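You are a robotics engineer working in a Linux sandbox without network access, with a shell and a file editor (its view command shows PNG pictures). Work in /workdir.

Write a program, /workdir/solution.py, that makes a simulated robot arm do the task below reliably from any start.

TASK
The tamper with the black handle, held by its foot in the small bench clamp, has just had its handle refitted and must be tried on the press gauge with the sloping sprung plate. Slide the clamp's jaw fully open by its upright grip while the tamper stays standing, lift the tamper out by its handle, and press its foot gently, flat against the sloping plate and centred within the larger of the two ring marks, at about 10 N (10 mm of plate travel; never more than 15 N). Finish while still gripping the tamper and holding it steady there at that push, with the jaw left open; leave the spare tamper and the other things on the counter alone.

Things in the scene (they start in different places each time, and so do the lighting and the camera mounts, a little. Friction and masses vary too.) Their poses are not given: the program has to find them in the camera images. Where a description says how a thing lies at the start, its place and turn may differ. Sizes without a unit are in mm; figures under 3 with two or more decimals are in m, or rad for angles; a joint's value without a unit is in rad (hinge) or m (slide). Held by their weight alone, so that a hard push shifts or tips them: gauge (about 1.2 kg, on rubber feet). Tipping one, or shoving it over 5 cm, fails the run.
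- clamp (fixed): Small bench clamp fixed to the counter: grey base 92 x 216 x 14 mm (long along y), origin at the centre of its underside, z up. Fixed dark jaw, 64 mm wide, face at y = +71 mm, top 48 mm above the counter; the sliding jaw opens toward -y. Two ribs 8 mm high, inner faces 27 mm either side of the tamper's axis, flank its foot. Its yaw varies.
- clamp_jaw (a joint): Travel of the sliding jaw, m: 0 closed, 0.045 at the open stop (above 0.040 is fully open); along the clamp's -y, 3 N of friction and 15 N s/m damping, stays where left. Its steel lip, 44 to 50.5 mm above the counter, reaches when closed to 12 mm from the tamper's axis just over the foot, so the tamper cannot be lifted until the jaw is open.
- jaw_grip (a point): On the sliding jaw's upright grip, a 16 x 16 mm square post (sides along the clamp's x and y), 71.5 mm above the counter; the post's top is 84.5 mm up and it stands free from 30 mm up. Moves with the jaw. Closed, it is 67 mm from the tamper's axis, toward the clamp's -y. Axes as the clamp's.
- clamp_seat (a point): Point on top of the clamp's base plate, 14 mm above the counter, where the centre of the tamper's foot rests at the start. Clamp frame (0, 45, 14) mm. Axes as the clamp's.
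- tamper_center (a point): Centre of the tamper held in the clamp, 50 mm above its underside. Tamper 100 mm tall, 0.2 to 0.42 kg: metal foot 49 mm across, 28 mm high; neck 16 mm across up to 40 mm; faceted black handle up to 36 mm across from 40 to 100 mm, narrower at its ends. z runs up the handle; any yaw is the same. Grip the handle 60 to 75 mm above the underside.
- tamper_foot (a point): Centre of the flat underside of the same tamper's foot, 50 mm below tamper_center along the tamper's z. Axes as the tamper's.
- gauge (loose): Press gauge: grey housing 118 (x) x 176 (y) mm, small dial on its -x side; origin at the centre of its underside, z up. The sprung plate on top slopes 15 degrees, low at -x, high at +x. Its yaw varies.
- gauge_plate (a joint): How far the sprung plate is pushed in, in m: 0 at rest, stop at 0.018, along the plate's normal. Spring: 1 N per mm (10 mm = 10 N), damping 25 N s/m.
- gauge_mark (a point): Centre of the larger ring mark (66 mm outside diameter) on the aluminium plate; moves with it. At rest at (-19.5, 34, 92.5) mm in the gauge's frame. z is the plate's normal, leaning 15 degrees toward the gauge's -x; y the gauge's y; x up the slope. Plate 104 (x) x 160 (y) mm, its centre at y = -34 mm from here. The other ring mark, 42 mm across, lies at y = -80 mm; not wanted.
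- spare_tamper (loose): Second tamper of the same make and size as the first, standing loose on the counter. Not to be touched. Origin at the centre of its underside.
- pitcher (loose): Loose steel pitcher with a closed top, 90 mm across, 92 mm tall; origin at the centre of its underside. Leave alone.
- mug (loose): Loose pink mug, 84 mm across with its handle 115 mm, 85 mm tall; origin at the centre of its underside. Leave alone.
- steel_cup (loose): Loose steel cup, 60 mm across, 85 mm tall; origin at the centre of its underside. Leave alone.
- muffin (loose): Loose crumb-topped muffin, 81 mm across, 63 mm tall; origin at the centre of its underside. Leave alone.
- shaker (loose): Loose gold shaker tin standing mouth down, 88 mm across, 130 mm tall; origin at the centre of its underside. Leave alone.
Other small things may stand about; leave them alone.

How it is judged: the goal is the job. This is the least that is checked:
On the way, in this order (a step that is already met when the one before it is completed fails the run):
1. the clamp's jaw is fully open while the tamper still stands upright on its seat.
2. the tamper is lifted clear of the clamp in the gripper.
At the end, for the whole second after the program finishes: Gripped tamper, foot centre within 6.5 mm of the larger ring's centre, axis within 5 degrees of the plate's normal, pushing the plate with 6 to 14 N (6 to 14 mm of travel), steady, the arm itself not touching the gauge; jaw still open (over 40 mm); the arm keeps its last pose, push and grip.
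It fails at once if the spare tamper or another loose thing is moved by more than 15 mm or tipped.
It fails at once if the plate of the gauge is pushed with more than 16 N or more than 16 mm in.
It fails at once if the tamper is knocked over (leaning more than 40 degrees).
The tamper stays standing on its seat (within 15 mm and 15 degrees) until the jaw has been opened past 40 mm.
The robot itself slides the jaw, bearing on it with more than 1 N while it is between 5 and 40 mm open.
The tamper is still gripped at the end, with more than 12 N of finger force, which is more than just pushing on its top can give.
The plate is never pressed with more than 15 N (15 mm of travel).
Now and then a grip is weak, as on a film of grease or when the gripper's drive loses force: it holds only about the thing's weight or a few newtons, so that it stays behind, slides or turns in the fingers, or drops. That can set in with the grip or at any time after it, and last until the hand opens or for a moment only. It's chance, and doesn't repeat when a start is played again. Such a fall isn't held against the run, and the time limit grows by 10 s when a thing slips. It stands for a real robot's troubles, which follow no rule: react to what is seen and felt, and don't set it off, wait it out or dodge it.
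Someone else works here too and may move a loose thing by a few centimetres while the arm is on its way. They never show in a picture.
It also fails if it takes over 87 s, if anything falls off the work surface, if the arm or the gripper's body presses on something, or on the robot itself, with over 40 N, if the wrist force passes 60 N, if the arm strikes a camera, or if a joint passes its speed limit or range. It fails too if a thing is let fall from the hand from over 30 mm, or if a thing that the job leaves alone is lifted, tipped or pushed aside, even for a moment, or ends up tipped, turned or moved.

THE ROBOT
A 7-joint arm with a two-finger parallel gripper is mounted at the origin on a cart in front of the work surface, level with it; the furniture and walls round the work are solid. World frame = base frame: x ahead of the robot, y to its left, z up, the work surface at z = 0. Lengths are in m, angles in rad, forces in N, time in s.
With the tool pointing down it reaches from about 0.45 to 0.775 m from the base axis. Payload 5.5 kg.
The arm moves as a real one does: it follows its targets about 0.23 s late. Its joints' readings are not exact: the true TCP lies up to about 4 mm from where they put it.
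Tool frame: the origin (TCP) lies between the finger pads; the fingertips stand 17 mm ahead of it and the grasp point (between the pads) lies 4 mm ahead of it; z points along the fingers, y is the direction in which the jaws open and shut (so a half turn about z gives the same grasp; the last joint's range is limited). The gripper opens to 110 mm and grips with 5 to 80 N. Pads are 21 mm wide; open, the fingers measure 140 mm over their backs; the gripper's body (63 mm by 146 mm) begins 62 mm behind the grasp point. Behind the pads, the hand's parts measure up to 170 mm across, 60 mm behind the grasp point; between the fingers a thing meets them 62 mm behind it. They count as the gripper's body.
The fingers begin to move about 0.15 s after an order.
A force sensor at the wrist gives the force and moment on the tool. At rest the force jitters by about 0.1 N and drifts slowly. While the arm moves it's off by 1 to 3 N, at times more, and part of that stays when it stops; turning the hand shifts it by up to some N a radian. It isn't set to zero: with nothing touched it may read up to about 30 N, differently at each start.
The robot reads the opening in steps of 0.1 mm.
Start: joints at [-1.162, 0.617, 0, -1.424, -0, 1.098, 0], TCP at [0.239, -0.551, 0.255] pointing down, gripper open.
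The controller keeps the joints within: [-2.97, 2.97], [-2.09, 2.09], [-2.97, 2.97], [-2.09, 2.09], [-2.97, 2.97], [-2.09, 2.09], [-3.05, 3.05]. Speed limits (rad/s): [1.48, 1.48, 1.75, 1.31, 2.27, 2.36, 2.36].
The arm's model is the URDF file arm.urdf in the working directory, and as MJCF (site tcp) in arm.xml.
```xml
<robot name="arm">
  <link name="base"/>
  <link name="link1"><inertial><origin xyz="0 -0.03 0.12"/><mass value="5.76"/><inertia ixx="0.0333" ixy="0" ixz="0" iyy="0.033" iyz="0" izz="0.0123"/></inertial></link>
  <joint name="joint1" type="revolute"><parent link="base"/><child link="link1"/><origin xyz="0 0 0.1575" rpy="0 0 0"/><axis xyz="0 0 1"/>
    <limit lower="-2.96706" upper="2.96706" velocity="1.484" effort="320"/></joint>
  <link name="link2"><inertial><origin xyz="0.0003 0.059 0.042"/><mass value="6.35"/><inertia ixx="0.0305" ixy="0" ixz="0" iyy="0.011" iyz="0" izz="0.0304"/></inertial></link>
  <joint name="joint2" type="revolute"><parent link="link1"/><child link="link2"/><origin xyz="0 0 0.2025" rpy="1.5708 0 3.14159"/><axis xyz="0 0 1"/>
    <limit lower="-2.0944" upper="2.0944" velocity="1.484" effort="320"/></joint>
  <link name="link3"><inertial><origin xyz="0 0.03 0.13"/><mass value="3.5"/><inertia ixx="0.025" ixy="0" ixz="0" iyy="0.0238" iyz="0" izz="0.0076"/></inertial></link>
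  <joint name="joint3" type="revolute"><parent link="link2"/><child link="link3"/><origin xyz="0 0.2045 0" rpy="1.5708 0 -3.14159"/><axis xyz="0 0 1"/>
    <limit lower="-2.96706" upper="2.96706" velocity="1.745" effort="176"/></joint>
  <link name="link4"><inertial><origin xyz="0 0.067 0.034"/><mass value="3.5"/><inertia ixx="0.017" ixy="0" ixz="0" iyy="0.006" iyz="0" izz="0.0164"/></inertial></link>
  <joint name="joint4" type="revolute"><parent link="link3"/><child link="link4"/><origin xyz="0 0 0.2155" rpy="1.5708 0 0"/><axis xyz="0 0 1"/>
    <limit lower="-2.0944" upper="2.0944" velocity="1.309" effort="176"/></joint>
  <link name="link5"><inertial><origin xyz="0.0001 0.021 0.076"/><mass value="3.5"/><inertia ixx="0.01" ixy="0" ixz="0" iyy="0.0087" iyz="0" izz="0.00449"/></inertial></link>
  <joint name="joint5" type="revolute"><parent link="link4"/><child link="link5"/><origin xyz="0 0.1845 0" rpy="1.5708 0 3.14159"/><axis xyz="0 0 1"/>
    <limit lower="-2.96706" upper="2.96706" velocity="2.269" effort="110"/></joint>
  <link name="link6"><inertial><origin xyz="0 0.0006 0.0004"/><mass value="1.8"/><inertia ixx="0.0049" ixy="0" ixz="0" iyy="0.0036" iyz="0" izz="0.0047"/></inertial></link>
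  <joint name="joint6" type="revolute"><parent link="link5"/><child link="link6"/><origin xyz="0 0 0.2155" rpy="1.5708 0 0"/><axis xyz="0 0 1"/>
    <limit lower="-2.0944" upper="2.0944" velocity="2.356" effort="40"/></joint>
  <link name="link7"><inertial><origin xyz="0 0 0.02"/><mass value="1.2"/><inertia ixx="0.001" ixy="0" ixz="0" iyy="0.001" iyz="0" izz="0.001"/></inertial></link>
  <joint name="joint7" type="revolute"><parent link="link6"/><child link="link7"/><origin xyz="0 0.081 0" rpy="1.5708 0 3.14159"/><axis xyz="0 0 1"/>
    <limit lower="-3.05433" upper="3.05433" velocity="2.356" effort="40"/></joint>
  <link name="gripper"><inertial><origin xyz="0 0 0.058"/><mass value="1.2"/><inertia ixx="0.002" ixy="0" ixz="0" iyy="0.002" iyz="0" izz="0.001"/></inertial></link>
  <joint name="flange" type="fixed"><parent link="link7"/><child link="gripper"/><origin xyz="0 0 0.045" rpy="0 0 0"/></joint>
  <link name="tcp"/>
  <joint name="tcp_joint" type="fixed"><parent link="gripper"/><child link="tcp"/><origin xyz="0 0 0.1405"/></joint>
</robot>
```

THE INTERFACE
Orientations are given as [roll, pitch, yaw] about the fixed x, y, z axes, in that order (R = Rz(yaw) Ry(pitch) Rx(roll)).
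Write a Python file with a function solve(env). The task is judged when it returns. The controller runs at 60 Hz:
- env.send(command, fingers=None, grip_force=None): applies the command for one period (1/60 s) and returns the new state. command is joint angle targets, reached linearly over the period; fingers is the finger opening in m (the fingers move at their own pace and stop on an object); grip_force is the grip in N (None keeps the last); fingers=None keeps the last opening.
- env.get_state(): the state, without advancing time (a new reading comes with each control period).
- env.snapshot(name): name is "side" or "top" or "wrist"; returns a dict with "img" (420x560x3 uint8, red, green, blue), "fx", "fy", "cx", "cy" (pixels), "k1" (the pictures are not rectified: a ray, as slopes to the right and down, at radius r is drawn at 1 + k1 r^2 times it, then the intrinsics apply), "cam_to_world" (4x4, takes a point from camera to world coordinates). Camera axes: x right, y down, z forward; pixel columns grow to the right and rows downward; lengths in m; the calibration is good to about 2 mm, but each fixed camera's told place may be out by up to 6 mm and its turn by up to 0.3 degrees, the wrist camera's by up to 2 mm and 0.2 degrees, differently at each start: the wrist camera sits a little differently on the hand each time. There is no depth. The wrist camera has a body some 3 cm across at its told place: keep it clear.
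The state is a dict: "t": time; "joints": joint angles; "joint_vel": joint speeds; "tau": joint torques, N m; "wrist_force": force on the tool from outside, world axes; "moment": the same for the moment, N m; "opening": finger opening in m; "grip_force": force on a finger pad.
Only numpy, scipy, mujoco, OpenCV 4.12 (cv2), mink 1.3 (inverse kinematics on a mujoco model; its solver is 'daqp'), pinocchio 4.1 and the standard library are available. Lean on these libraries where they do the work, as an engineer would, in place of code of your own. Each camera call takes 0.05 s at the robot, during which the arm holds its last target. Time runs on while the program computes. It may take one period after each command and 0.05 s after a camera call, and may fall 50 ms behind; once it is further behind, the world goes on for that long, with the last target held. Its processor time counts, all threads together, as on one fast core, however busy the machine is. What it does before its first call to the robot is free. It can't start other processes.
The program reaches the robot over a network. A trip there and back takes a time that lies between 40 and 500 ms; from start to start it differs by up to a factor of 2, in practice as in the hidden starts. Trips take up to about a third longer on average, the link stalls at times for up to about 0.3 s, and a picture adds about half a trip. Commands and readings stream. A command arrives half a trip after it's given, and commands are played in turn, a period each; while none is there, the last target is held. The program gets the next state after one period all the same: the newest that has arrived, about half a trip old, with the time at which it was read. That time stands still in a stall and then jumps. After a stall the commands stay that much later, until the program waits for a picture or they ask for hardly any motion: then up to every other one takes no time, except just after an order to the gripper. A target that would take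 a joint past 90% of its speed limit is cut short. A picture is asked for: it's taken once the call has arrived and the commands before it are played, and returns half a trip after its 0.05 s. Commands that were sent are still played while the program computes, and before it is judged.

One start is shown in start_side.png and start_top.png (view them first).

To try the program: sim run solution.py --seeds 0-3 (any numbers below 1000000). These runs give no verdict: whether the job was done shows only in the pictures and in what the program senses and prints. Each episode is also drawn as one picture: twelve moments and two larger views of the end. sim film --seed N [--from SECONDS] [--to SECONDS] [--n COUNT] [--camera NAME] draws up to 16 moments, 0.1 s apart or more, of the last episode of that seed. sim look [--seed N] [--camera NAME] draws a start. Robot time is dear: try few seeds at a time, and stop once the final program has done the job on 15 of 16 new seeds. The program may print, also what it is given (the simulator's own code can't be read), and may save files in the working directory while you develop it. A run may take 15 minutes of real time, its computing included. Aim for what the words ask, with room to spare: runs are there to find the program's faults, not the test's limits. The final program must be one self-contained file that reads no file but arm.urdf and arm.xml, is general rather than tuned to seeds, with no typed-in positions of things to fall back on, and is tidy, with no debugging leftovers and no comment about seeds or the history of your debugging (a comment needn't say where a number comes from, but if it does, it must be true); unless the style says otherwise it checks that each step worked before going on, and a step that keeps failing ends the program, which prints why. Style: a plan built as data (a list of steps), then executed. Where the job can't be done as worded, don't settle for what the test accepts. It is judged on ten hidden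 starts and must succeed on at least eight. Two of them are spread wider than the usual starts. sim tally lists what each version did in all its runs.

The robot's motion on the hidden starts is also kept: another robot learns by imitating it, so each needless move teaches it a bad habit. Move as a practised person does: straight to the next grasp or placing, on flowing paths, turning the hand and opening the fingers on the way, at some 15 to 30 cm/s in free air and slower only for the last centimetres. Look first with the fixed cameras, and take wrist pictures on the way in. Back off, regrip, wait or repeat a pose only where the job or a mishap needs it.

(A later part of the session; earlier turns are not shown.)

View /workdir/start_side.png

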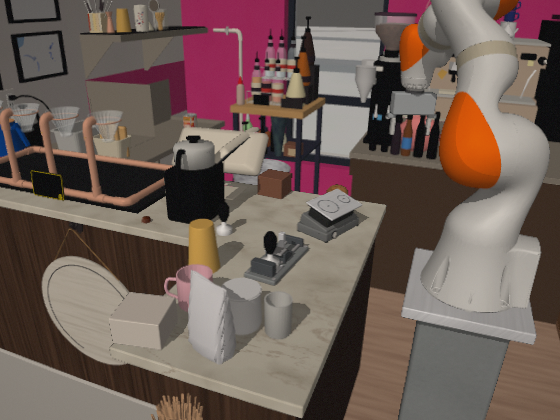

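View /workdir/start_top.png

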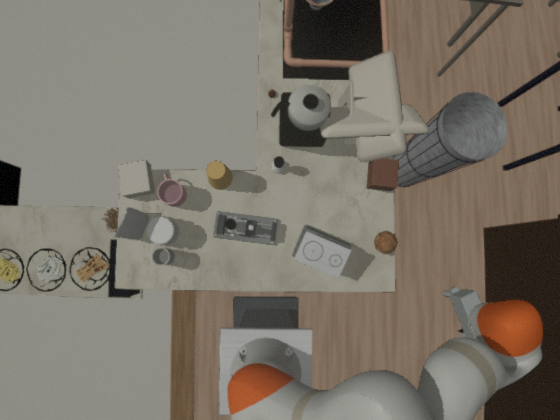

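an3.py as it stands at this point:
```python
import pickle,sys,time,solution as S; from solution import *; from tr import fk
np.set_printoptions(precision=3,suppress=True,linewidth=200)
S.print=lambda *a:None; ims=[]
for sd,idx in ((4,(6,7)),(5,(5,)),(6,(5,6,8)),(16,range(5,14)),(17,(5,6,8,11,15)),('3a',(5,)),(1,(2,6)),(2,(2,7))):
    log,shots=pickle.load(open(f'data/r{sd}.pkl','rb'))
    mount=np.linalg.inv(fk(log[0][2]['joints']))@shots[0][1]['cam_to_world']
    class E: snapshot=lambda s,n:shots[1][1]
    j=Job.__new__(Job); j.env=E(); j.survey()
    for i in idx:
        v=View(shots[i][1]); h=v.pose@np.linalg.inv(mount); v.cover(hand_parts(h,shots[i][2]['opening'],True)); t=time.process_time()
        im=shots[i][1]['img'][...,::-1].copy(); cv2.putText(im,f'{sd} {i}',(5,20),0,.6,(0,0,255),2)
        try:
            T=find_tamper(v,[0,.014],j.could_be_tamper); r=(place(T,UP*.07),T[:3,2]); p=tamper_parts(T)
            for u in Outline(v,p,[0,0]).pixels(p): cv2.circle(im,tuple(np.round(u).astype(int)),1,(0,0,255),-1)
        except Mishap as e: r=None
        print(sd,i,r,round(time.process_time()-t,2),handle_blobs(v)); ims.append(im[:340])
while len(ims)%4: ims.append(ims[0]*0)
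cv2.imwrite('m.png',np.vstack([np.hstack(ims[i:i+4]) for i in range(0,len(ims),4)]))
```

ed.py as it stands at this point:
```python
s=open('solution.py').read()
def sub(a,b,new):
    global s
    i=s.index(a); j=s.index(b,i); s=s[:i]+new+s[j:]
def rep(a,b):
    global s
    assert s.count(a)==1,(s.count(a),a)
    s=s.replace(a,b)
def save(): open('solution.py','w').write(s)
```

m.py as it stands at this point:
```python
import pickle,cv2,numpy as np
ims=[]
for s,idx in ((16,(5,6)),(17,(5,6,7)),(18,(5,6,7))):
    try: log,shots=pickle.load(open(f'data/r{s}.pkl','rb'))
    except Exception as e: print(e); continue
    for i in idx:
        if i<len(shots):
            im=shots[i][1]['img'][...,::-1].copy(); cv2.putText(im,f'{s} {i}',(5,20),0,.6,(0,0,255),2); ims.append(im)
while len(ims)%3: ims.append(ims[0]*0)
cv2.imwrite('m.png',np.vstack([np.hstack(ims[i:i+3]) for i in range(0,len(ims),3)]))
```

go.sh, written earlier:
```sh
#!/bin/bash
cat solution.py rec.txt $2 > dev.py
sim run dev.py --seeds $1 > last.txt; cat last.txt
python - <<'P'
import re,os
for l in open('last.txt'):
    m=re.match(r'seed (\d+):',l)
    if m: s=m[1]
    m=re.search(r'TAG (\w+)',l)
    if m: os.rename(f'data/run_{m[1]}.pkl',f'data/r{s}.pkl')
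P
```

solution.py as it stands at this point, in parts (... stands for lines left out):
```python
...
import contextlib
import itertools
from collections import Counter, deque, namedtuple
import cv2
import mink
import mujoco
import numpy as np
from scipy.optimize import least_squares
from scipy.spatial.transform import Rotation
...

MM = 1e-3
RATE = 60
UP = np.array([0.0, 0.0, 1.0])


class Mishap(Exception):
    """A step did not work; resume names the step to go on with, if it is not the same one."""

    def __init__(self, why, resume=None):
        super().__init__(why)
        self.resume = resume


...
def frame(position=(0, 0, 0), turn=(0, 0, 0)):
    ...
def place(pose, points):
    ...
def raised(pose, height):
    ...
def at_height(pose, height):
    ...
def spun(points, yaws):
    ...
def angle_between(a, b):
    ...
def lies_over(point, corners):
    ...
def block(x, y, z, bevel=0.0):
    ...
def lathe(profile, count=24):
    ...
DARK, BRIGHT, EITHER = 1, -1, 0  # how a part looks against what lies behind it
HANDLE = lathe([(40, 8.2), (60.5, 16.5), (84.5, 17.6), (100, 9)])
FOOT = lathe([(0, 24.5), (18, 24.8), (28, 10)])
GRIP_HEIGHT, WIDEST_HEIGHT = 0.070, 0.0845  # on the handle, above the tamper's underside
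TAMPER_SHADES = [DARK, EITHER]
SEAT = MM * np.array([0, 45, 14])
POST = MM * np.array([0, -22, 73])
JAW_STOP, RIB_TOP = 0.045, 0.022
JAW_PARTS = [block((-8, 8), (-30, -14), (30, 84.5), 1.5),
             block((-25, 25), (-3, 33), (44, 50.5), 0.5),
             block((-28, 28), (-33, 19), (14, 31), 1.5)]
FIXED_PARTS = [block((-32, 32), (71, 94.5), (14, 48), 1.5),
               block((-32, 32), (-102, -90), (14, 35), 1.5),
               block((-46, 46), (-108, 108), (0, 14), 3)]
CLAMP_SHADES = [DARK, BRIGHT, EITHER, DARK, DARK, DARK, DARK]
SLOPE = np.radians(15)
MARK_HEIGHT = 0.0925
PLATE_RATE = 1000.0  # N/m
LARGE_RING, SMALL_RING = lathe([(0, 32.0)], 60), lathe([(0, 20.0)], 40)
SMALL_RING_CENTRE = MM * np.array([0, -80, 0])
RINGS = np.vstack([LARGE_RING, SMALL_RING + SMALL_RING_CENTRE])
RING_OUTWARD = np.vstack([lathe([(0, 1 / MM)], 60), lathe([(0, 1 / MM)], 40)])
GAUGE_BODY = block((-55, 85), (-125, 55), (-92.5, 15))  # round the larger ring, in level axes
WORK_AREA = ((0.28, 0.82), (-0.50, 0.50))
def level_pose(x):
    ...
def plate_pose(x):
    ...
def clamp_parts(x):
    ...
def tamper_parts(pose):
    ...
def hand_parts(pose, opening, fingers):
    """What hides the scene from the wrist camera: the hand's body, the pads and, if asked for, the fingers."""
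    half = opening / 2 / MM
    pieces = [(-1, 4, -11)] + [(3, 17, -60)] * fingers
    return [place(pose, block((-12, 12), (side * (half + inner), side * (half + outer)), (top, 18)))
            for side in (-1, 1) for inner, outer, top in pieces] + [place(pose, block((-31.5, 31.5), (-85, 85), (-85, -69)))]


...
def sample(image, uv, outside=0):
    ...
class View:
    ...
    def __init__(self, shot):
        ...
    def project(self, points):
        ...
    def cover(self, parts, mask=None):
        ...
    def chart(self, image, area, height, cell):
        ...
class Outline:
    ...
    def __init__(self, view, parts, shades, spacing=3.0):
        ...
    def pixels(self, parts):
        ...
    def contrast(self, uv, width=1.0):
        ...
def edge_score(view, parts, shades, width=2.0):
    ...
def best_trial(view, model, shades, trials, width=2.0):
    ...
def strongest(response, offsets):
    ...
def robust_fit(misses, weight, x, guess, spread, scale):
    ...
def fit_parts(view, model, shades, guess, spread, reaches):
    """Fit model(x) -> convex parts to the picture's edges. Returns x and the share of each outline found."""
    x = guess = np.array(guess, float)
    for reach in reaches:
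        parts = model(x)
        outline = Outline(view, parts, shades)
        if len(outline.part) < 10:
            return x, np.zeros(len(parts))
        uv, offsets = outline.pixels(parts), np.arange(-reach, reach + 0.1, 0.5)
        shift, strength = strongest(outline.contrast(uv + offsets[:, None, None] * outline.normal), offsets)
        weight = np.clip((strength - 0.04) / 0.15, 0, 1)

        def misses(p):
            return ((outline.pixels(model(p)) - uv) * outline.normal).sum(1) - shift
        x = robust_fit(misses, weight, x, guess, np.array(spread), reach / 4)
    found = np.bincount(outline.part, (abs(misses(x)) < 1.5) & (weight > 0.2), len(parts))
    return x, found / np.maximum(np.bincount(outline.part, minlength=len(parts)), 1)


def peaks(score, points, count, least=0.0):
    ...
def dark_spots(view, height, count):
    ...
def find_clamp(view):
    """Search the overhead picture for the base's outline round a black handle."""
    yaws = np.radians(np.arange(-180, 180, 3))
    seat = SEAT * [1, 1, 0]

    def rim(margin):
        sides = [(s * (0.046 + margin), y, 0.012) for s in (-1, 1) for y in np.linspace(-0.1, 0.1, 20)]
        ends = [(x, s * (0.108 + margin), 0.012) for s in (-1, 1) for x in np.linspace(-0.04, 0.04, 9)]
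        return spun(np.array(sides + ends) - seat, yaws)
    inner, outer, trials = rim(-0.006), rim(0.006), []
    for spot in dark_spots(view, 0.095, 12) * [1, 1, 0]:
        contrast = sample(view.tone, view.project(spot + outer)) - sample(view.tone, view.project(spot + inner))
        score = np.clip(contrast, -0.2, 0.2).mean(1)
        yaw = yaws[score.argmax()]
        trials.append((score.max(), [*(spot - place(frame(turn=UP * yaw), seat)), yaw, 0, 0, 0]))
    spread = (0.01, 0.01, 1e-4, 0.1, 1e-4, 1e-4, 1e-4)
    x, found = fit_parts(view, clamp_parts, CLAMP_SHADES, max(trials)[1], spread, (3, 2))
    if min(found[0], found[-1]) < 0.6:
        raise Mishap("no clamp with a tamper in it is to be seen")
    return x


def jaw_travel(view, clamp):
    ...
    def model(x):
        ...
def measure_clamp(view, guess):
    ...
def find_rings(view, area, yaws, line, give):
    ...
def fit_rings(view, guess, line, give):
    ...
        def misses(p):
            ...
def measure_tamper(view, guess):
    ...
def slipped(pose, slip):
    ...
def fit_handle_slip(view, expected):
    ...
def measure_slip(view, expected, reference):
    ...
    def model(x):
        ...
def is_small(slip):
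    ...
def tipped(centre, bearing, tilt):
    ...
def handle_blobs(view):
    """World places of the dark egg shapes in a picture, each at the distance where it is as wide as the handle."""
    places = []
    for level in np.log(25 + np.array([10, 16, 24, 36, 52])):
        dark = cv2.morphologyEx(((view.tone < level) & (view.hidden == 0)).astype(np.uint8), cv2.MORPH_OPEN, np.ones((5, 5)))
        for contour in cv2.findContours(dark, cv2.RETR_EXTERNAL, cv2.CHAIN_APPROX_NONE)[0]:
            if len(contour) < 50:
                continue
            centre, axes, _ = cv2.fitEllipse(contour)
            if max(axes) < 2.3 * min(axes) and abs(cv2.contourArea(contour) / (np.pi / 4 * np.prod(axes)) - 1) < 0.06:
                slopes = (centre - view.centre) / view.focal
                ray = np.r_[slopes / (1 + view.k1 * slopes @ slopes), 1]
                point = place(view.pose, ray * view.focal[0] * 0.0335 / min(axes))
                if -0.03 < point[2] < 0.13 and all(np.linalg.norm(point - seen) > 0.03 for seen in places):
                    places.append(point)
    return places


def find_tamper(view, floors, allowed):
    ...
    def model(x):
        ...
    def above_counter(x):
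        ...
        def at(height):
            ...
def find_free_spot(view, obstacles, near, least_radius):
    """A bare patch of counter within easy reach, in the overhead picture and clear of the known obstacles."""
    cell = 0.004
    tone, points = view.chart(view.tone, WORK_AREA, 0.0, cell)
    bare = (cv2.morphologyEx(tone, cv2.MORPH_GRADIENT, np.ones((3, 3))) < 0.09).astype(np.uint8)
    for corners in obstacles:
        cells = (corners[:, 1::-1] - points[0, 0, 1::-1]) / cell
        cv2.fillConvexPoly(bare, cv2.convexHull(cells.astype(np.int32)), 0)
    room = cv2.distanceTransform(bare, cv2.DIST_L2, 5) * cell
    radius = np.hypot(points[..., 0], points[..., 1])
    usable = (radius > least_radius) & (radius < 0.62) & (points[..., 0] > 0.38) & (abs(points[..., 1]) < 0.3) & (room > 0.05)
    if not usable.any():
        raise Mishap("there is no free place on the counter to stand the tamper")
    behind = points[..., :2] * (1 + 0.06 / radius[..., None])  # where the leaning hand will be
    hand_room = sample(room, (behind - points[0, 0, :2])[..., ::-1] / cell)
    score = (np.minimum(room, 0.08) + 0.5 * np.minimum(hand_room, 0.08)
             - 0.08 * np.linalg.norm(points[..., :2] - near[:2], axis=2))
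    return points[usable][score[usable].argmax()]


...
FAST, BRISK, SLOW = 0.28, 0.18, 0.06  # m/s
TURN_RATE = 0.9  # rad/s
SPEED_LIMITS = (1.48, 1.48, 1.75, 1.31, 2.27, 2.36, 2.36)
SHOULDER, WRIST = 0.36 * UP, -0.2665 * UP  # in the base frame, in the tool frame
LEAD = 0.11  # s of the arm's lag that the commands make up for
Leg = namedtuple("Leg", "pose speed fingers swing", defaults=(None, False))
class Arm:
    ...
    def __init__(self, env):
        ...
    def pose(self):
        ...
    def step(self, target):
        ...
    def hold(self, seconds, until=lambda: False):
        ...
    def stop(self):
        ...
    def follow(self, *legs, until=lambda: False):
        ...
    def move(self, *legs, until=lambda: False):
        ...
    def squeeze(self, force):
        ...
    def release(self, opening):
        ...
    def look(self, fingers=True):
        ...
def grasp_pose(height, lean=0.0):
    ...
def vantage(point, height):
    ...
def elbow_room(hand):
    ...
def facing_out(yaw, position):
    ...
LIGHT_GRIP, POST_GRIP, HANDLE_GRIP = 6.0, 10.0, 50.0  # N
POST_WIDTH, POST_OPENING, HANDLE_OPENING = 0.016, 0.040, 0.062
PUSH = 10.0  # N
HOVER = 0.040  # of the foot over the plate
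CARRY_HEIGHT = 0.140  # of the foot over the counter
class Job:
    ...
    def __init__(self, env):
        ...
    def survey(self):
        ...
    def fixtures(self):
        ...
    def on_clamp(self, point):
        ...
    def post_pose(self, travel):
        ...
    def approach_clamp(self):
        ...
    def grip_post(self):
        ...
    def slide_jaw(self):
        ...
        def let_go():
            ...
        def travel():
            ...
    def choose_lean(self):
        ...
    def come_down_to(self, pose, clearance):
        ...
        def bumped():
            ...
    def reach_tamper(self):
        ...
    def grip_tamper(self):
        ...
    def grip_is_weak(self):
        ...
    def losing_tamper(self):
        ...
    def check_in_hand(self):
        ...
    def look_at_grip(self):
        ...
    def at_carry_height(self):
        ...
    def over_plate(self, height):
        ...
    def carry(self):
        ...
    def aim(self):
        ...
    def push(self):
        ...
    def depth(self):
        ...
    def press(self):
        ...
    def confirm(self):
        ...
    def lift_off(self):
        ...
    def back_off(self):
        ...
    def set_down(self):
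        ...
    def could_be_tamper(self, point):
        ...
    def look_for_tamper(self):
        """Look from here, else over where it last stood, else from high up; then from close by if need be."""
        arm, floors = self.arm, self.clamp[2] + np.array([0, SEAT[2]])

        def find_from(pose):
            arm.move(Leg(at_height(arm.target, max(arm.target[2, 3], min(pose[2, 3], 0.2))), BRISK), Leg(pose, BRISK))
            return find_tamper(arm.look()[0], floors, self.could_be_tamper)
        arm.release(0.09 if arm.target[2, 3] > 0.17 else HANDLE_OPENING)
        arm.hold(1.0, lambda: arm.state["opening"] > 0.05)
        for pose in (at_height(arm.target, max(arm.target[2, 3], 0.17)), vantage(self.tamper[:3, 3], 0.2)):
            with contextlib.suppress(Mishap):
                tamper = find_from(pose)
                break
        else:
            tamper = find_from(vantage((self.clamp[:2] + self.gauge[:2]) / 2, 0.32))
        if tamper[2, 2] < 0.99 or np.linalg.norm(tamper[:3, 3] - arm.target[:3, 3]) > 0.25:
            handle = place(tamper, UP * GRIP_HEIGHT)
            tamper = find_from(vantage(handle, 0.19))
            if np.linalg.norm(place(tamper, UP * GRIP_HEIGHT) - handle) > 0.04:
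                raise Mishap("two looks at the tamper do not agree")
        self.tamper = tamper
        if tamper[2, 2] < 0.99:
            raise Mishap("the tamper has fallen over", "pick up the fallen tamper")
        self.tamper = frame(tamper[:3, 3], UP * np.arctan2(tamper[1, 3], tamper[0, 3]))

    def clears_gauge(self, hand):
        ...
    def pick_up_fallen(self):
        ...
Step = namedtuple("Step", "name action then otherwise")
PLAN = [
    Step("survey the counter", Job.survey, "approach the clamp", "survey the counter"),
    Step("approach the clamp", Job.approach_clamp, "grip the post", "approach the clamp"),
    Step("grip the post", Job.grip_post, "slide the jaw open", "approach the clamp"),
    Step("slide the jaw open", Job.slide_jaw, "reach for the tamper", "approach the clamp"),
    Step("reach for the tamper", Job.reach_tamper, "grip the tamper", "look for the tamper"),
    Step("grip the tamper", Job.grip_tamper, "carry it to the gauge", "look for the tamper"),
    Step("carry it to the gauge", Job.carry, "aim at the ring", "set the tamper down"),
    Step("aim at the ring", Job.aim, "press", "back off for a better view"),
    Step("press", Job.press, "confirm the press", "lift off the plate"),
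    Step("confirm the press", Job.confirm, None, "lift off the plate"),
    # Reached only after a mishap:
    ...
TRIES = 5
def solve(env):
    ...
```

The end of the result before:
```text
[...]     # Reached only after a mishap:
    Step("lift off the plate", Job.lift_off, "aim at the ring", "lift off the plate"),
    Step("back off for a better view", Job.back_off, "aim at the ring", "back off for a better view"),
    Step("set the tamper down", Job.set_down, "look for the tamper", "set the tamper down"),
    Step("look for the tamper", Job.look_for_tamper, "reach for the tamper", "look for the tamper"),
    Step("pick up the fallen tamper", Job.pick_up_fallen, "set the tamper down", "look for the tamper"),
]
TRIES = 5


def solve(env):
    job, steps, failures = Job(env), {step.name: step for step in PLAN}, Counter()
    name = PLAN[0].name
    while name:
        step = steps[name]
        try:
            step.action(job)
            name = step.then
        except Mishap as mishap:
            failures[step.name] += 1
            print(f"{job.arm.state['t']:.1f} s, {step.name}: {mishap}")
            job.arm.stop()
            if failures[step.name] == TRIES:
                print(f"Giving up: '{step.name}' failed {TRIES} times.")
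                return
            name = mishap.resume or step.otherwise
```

```bash
cd /workdir; sed -i "s/^for sd,idx in .*/for sd,idx in ((19,(5,6,7,8)),):/" an3.py; OMP_NUM_THREADS=1 python an3.py
```

View /workdir/m.png

```text
19 5 None 0.0 []
19 6 None 0.01 []
19 7 None 0.01 []
19 8 None 0.01 []
```

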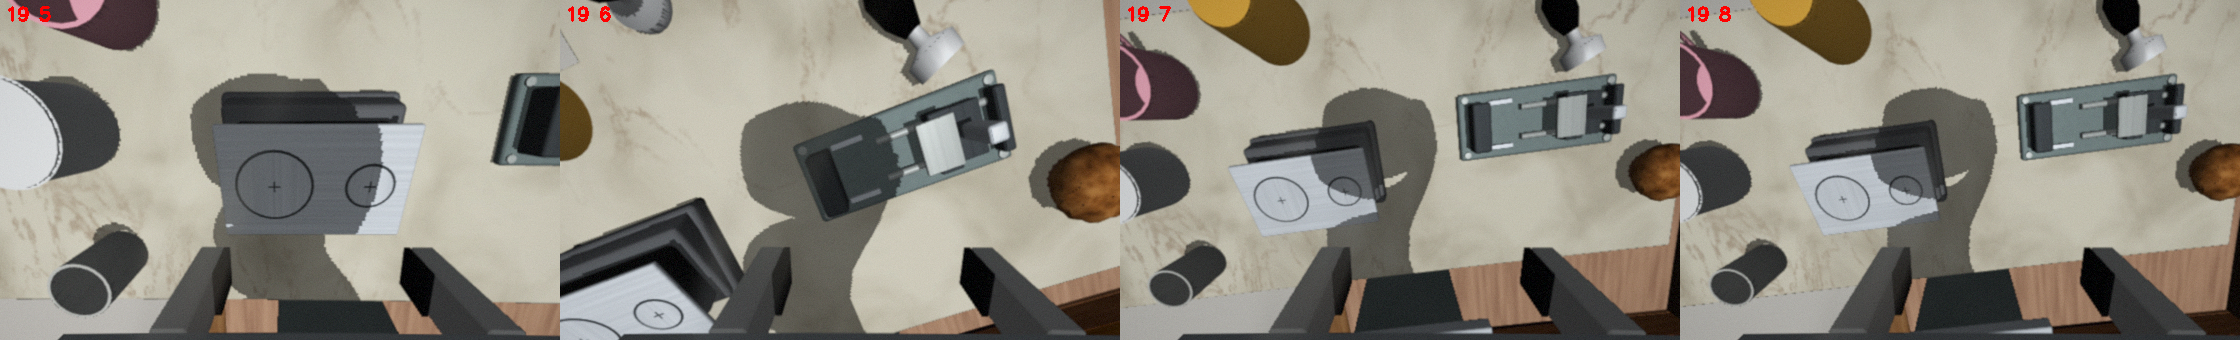

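```bash
cd /workdir; python - <<'E'
from ed import *
rep("            tamper = find_from(vantage((self.clamp[:2] + self.gauge[:2]) / 2, 0.32))","""            middle = self.clamp[:2] + self.gauge[:2]
            tamper = find_from(vantage(0.60 * middle / np.linalg.norm(middle), 0.32))""")
rep("resume names the step to go on with, if it is not the same one.","resume names the step to go on with, if not the one the plan gives.")
sub("    return [place(pose, block((-12, 12), (side","\n\n# ------",'''    parts = [block((-12, 12), (side * (half + inner), side * (half + outer)), (top, 18))
             for side in (-1, 1) for inner, outer, top in pieces]
    return [place(pose, p) for p in parts + [block((-31.5, 31.5), (-85, 85), (-85, -69))]]
''')
rep("        dark = cv2.morphologyEx(((view.tone < level) & (view.hidden == 0)).astype(np.uint8), cv2.MORPH_OPEN, np.ones((5, 5)))","""        dark = ((view.tone < level) & (view.hidden == 0)).astype(np.uint8)
        dark = cv2.morphologyEx(dark, cv2.MORPH_OPEN, np.ones((5, 5)))""")
rep("    usable = (radius > least_radius) & (radius < 0.62) & (points[..., 0] > 0.38) & (abs(points[..., 1]) < 0.3) & (room > 0.05)","""    in_reach = (radius > least_radius) & (radius < 0.62) & (points[..., 0] > 0.38) & (abs(points[..., 1]) < 0.3)
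    usable = in_reach & (room > 0.05)""")
rep('''                raise Mishap("two looks''','''                raise Mishap("two looks''')
rep("    return x, found / np.maximum","    return x, found / np.maximum")
rep("    spread = (0.01, 0.01, 1e-4, 0.1, 1e-4, 1e-4, 1e-4)\n    x, found = fit_parts(view, clamp_parts, CLAMP_SHADES, max(trials)[1], spread, (3, 2))\n","    spread = (0.01, 0.01, 1e-4, 0.1, 1e-4, 1e-4, 1e-4)\n    x, found = fit_parts(view, clamp_parts, CLAMP_SHADES, max(trials)[1], spread, (3, 2))\n")
save()
E
awk 'length>120{print FNR}' solution.py; sim run solution.py --seeds 100-107
```

```text
seed 100: ran (16.48 s, 0.14 s of it while the program computed)
  peaks (forces smoothed over 0.04 s; joint_speed as a share of its limit): {'wrist_N': 16.07, 'joint_speed': 0.35}
  printed:
    Pressing: push 9.9 N, plate travel 9.0 mm, foot 0.2 mm off centre and 0.3 degrees off square
seed 101: ran (15.62 s, 0.15 s of it while the program computed)
  peaks (forces smoothed over 0.04 s; joint_speed as a share of its limit): {'wrist_N': 17.03, 'joint_speed': 0.54}
  printed:
    Pressing: push 9.6 N, plate travel 9.2 mm, foot 1.1 mm off centre and 0.3 degrees off square
seed 102: ran (17.73 s, 0.22 s of it while the program computed)
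  peaks (forces smoothed over 0.04 s; joint_speed as a share of its limit): {'wrist_N': 21.99, 'joint_speed': 0.36}; upsets: ['gauge was moved 26 mm at 2.9 s']
  printed:
    Pressing: push 9.8 N, plate travel 9.4 mm, foot 0.2 mm off centre and 0.2 degrees off square
seed 103: ran (16.82 s, 0.19 s of it while the program computed)
  peaks (forces smoothed over 0.04 s; joint_speed as a share of its limit): {'wrist_N': 25.82, 'joint_speed': 0.59}; upsets: ['gauge was moved 18 mm at 8.6 s']
  printed:
    Pressing: push 9.8 N, plate travel 9.6 mm, foot 0.4 mm off centre and 0.2 degrees off square
seed 104: ran (18.07 s, 0.16 s of it while the program computed)
  peaks (forces smoothed over 0.04 s; joint_speed as a share of its limit): {'wrist_N': 20.98, 'joint_speed': 0.4}
  printed:
    Pressing: push 10.0 N, plate travel 8.9 mm, foot 0.2 mm off centre and 0.2 degrees off square
seed 105: ran (19.15 s, 0.15 s of it while the program computed)
  peaks (forces smoothed over 0.04 s; joint_speed as a share of its limit): {'wrist_N': 22.27, 'joint_speed': 0.49}; upsets: ['gauge was moved 29 mm at 13.5 s']
  printed:
    Pressing: push 9.9 N, plate travel 9.2 mm, foot 1.3 mm off centre and 0.1 degrees off square
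seed 106: ran (17.46 s, 0.21 s of it while the program computed)
  peaks (forces smoothed over 0.04 s; joint_speed as a share of its limit): {'wrist_N': 18.19, 'joint_speed': 0.43}
  printed:
    Pressing: push 9.6 N, plate travel 9.1 mm, foot 0.5 mm off centre and 0.0 degrees off square
seed 107: ran (17.22 s, 0.19 s of it while the program computed)
  peaks (forces smoothed over 0.04 s; joint_speed as a share of its limit): {'wrist_N': 21.74, 'joint_speed': 0.41}
  printed:
    Pressing: push 9.8 N, plate travel 9.2 mm, foot 0.9 mm off centre and 0.3 degrees off square
seed 100 drawn, picture: /workdir/pics/film_52_100.png
seed 101 drawn, picture: /workdir/pics/film_52_101.png
seed 102 drawn, picture: /workdir/pics/film_52_102.png
seed 103 drawn, picture: /workdir/pics/film_52_103.png
seed 104 drawn, picture: /workdir/pics/film_52_104.png
seed 105 drawn, picture: /workdir/pics/film_52_105.png
seed 106 drawn, picture: /workdir/pics/film_52_106.png
seed 107 drawn, picture: /workdir/pics/film_52_107.png
8 run
```

```bash
cd /workdir; sim run solution.py --seeds 108-115; cat > m.py <<'E'
import cv2,glob,numpy as np
ims=[]
for s in range(100,116):
    im=cv2.imread(sorted(glob.glob(f'pics/film_*_{s}.png'))[-1]); t=np.hstack([im[735:1045,190:520],cv2.resize(im[830:990,790:1030],(465,310))]); cv2.putText(t,str(s),(5,20),0,.7,(0,0,255),2); ims.append(cv2.resize(t,None,fx=.8,fy=.8))
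while len(ims)%3: ims.append(ims[0]*0)
cv2.imwrite('m.png',np.vstack([np.hstack(ims[i:i+3]) for i in range(0,len(ims),3)]))
E
python m.py
```

View /workdir/m.png

```text
seed 108: ran (17.8 s, 0.16 s of it while the program computed)
  peaks (forces smoothed over 0.04 s; joint_speed as a share of its limit): {'wrist_N': 21.5, 'joint_speed': 0.38}; upsets: ['gauge was moved 27 mm at 2.8 s']
  printed:
    Pressing: push 9.7 N, plate travel 9.5 mm, foot 0.1 mm off centre and 0.0 degrees off square
seed 109: ran (17.56 s)
  peaks (forces smoothed over 0.04 s; joint_speed as a share of its limit): {'wrist_N': 22.9, 'joint_speed': 0.44}
  printed:
    Pressing: push 9.8 N, plate travel 9.1 mm, foot 1.5 mm off centre and 1.6 degrees off square
seed 110: ran (18.14 s, 0.21 s of it while the program computed)
  peaks (forces smoothed over 0.04 s; joint_speed as a share of its limit): {'wrist_N': 22.13, 'joint_speed': 0.38}
  printed:
    Pressing: push 9.9 N, plate travel 9.0 mm, foot 0.4 mm off centre and 0.1 degrees off square
seed 111: ran (17.43 s, 0.19 s of it while the program computed)
  peaks (forces smoothed over 0.04 s; joint_speed as a share of its limit): {'wrist_N': 21.58, 'joint_speed': 0.44}
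  printed:
    Pressing: push 10.0 N, plate travel 9.3 mm, foot 0.4 mm off centre and 0.3 degrees off square
seed 112: ran (17.2 s, 0.2 s of it while the program computed)
  peaks (forces smoothed over 0.04 s; joint_speed as a share of its limit): {'wrist_N': 21.43, 'joint_speed': 0.5}
  printed:
    Pressing: push 9.8 N, plate travel 9.0 mm, foot 0.7 mm off centre and 0.0 degrees off square
seed 113: ran (17.29 s, 0.2 s of it while the program computed)
  peaks (forces smoothed over 0.04 s; joint_speed as a share of its limit): {'wrist_N': 21.39, 'joint_speed': 0.42}
  printed:
    Pressing: push 9.8 N, plate travel 9.3 mm, foot 0.5 mm off centre and 0.0 degrees off square
seed 114: ran (17.01 s, 0.15 s of it while the program computed)
  peaks (forces smoothed over 0.04 s; joint_speed as a share of its limit): {'wrist_N': 16.29, 'joint_speed': 0.35}
  printed:
    Pressing: push 9.9 N, plate travel 9.2 mm, foot 0.4 mm off centre and 0.0 degrees off square
seed 115: ran (31.4 s, 0.59 s of it while the program computed)
  peaks (forces smoothed over 0.04 s; joint_speed as a share of its limit): {'wrist_N': 18.8, 'joint_speed': 0.36}
  printed:
    16.0 s, press: the tamper slides in the fingers under the push
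    Pressing: push 9.9 N, plate travel 9.3 mm, foot 0.5 mm off centre and 0.2 degrees off square
seed 108 drawn, picture: /workdir/pics/film_60_108.png
seed 109 drawn, picture: /workdir/pics/film_60_109.png
seed 110 drawn, picture: /workdir/pics/film_60_110.png
seed 111 drawn, picture: /workdir/pics/film_60_111.png
seed 112 drawn, picture: /workdir/pics/film_60_112.png
seed 113 drawn, picture: /workdir/pics/film_60_113.png
seed 114 drawn, picture: /workdir/pics/film_60_114.png
seed 115 drawn, picture: /workdir/pics/film_60_115.png
8 run
```

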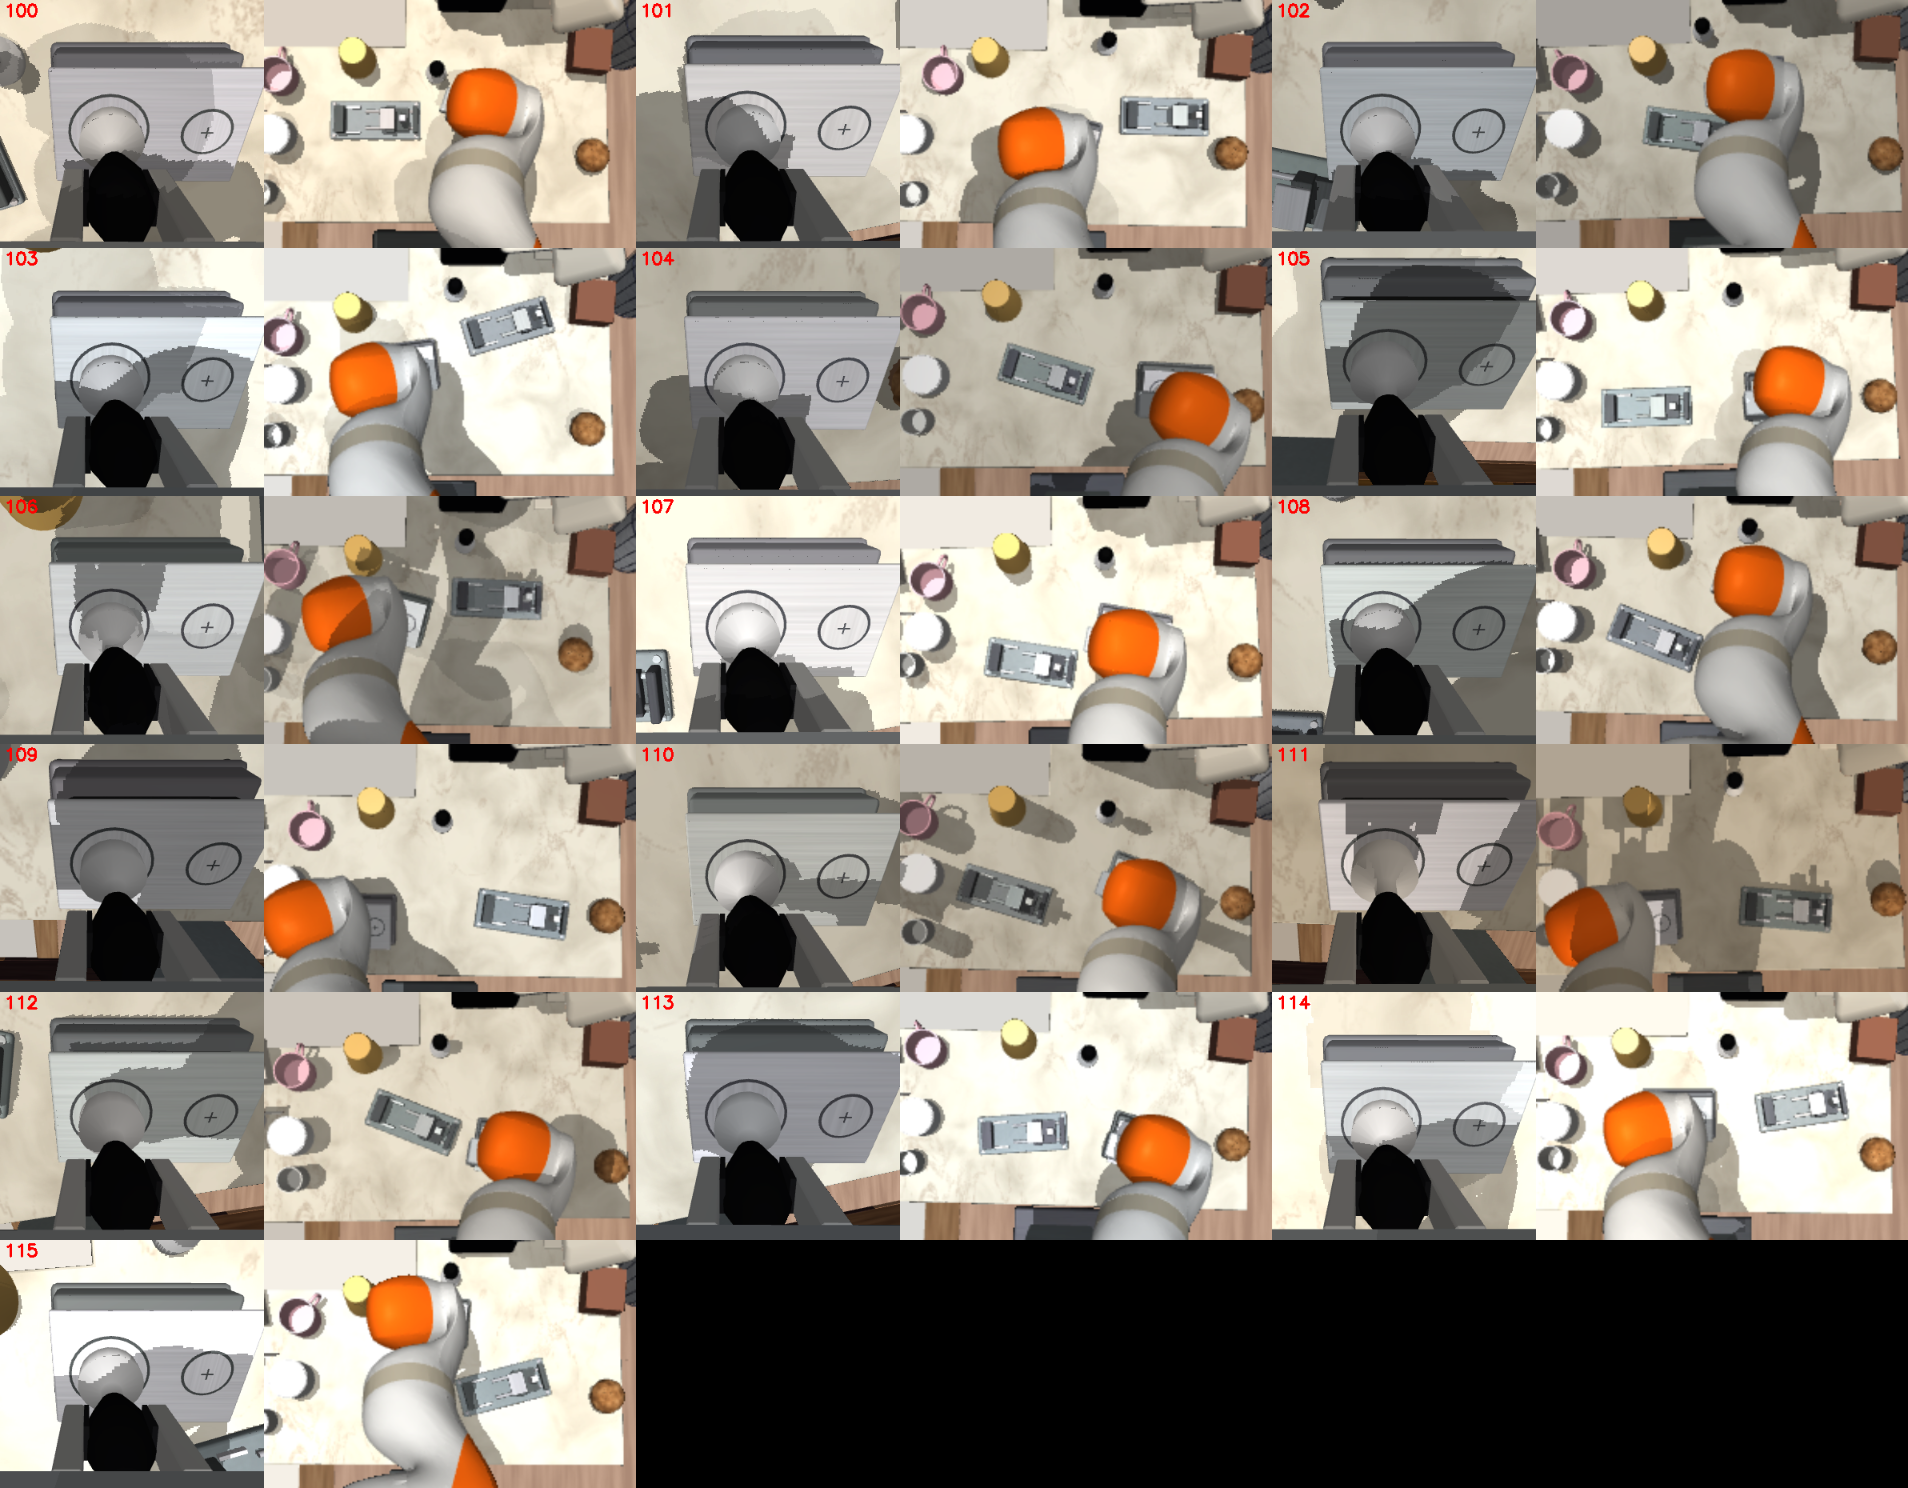

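```bash
cd /workdir; sim tally solution.py | tail -8; rm -rf data __pycache__ an*.py calib*.py cap* dev.py ed.py explore.py go.sh *.txt lag.py m.py m*.png sh.py t.py tr.py vis*.py z.py; ls; grep -n -i -e seed -e "print(" solution.py
```

```text
version 11, dev.py: 1 runs, on seeds 15; peak wrist force 22 N, highest fall 0 mm, largest shift of a thing to be left alone 0 mm
version 12, dev.py: 1 runs, on seeds 16; peak wrist force 22 N, highest fall 42 mm, largest shift of a thing to be left alone 0 mm
version 13, dev.py: 2 runs, on seeds 17-18; peak wrist force 62 N, highest fall 85 mm, largest shift of a thing to be left alone 0 mm
version 14, dev.py: 1 runs, on seeds 16; peak wrist force 22 N, highest fall 28 mm, largest shift of a thing to be left alone 0 mm
version 15, dev.py: 1 runs, on seeds 18; peak wrist force 61 N, highest fall 65 mm, largest shift of a thing to be left alone 0 mm
version 16, dev.py: 2 runs, on seeds 18-19; peak wrist force 65 N, highest fall 64 mm, largest shift of a thing to be left alone 0 mm
version 17, dev.py: 1 runs, on seeds 19; peak wrist force 15 N, highest fall 58 mm, largest shift of a thing to be left alone 0 mm
version 18, solution.py as it stands: 16 runs, on seeds 100-115; peak wrist force 26 N, highest fall 0 mm, largest shift of a thing to be left alone 0 mm
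arm.urdf
arm.xml
pics
solution.py
start_side.png
start_top.png
828:        print("Pressing:", report)
941:            print(f"{job.arm.state['t']:.1f} s, {step.name}: {mishap}")
944:                print(f"Giving up: '{step.name}' failed {TRIES} times.")
```

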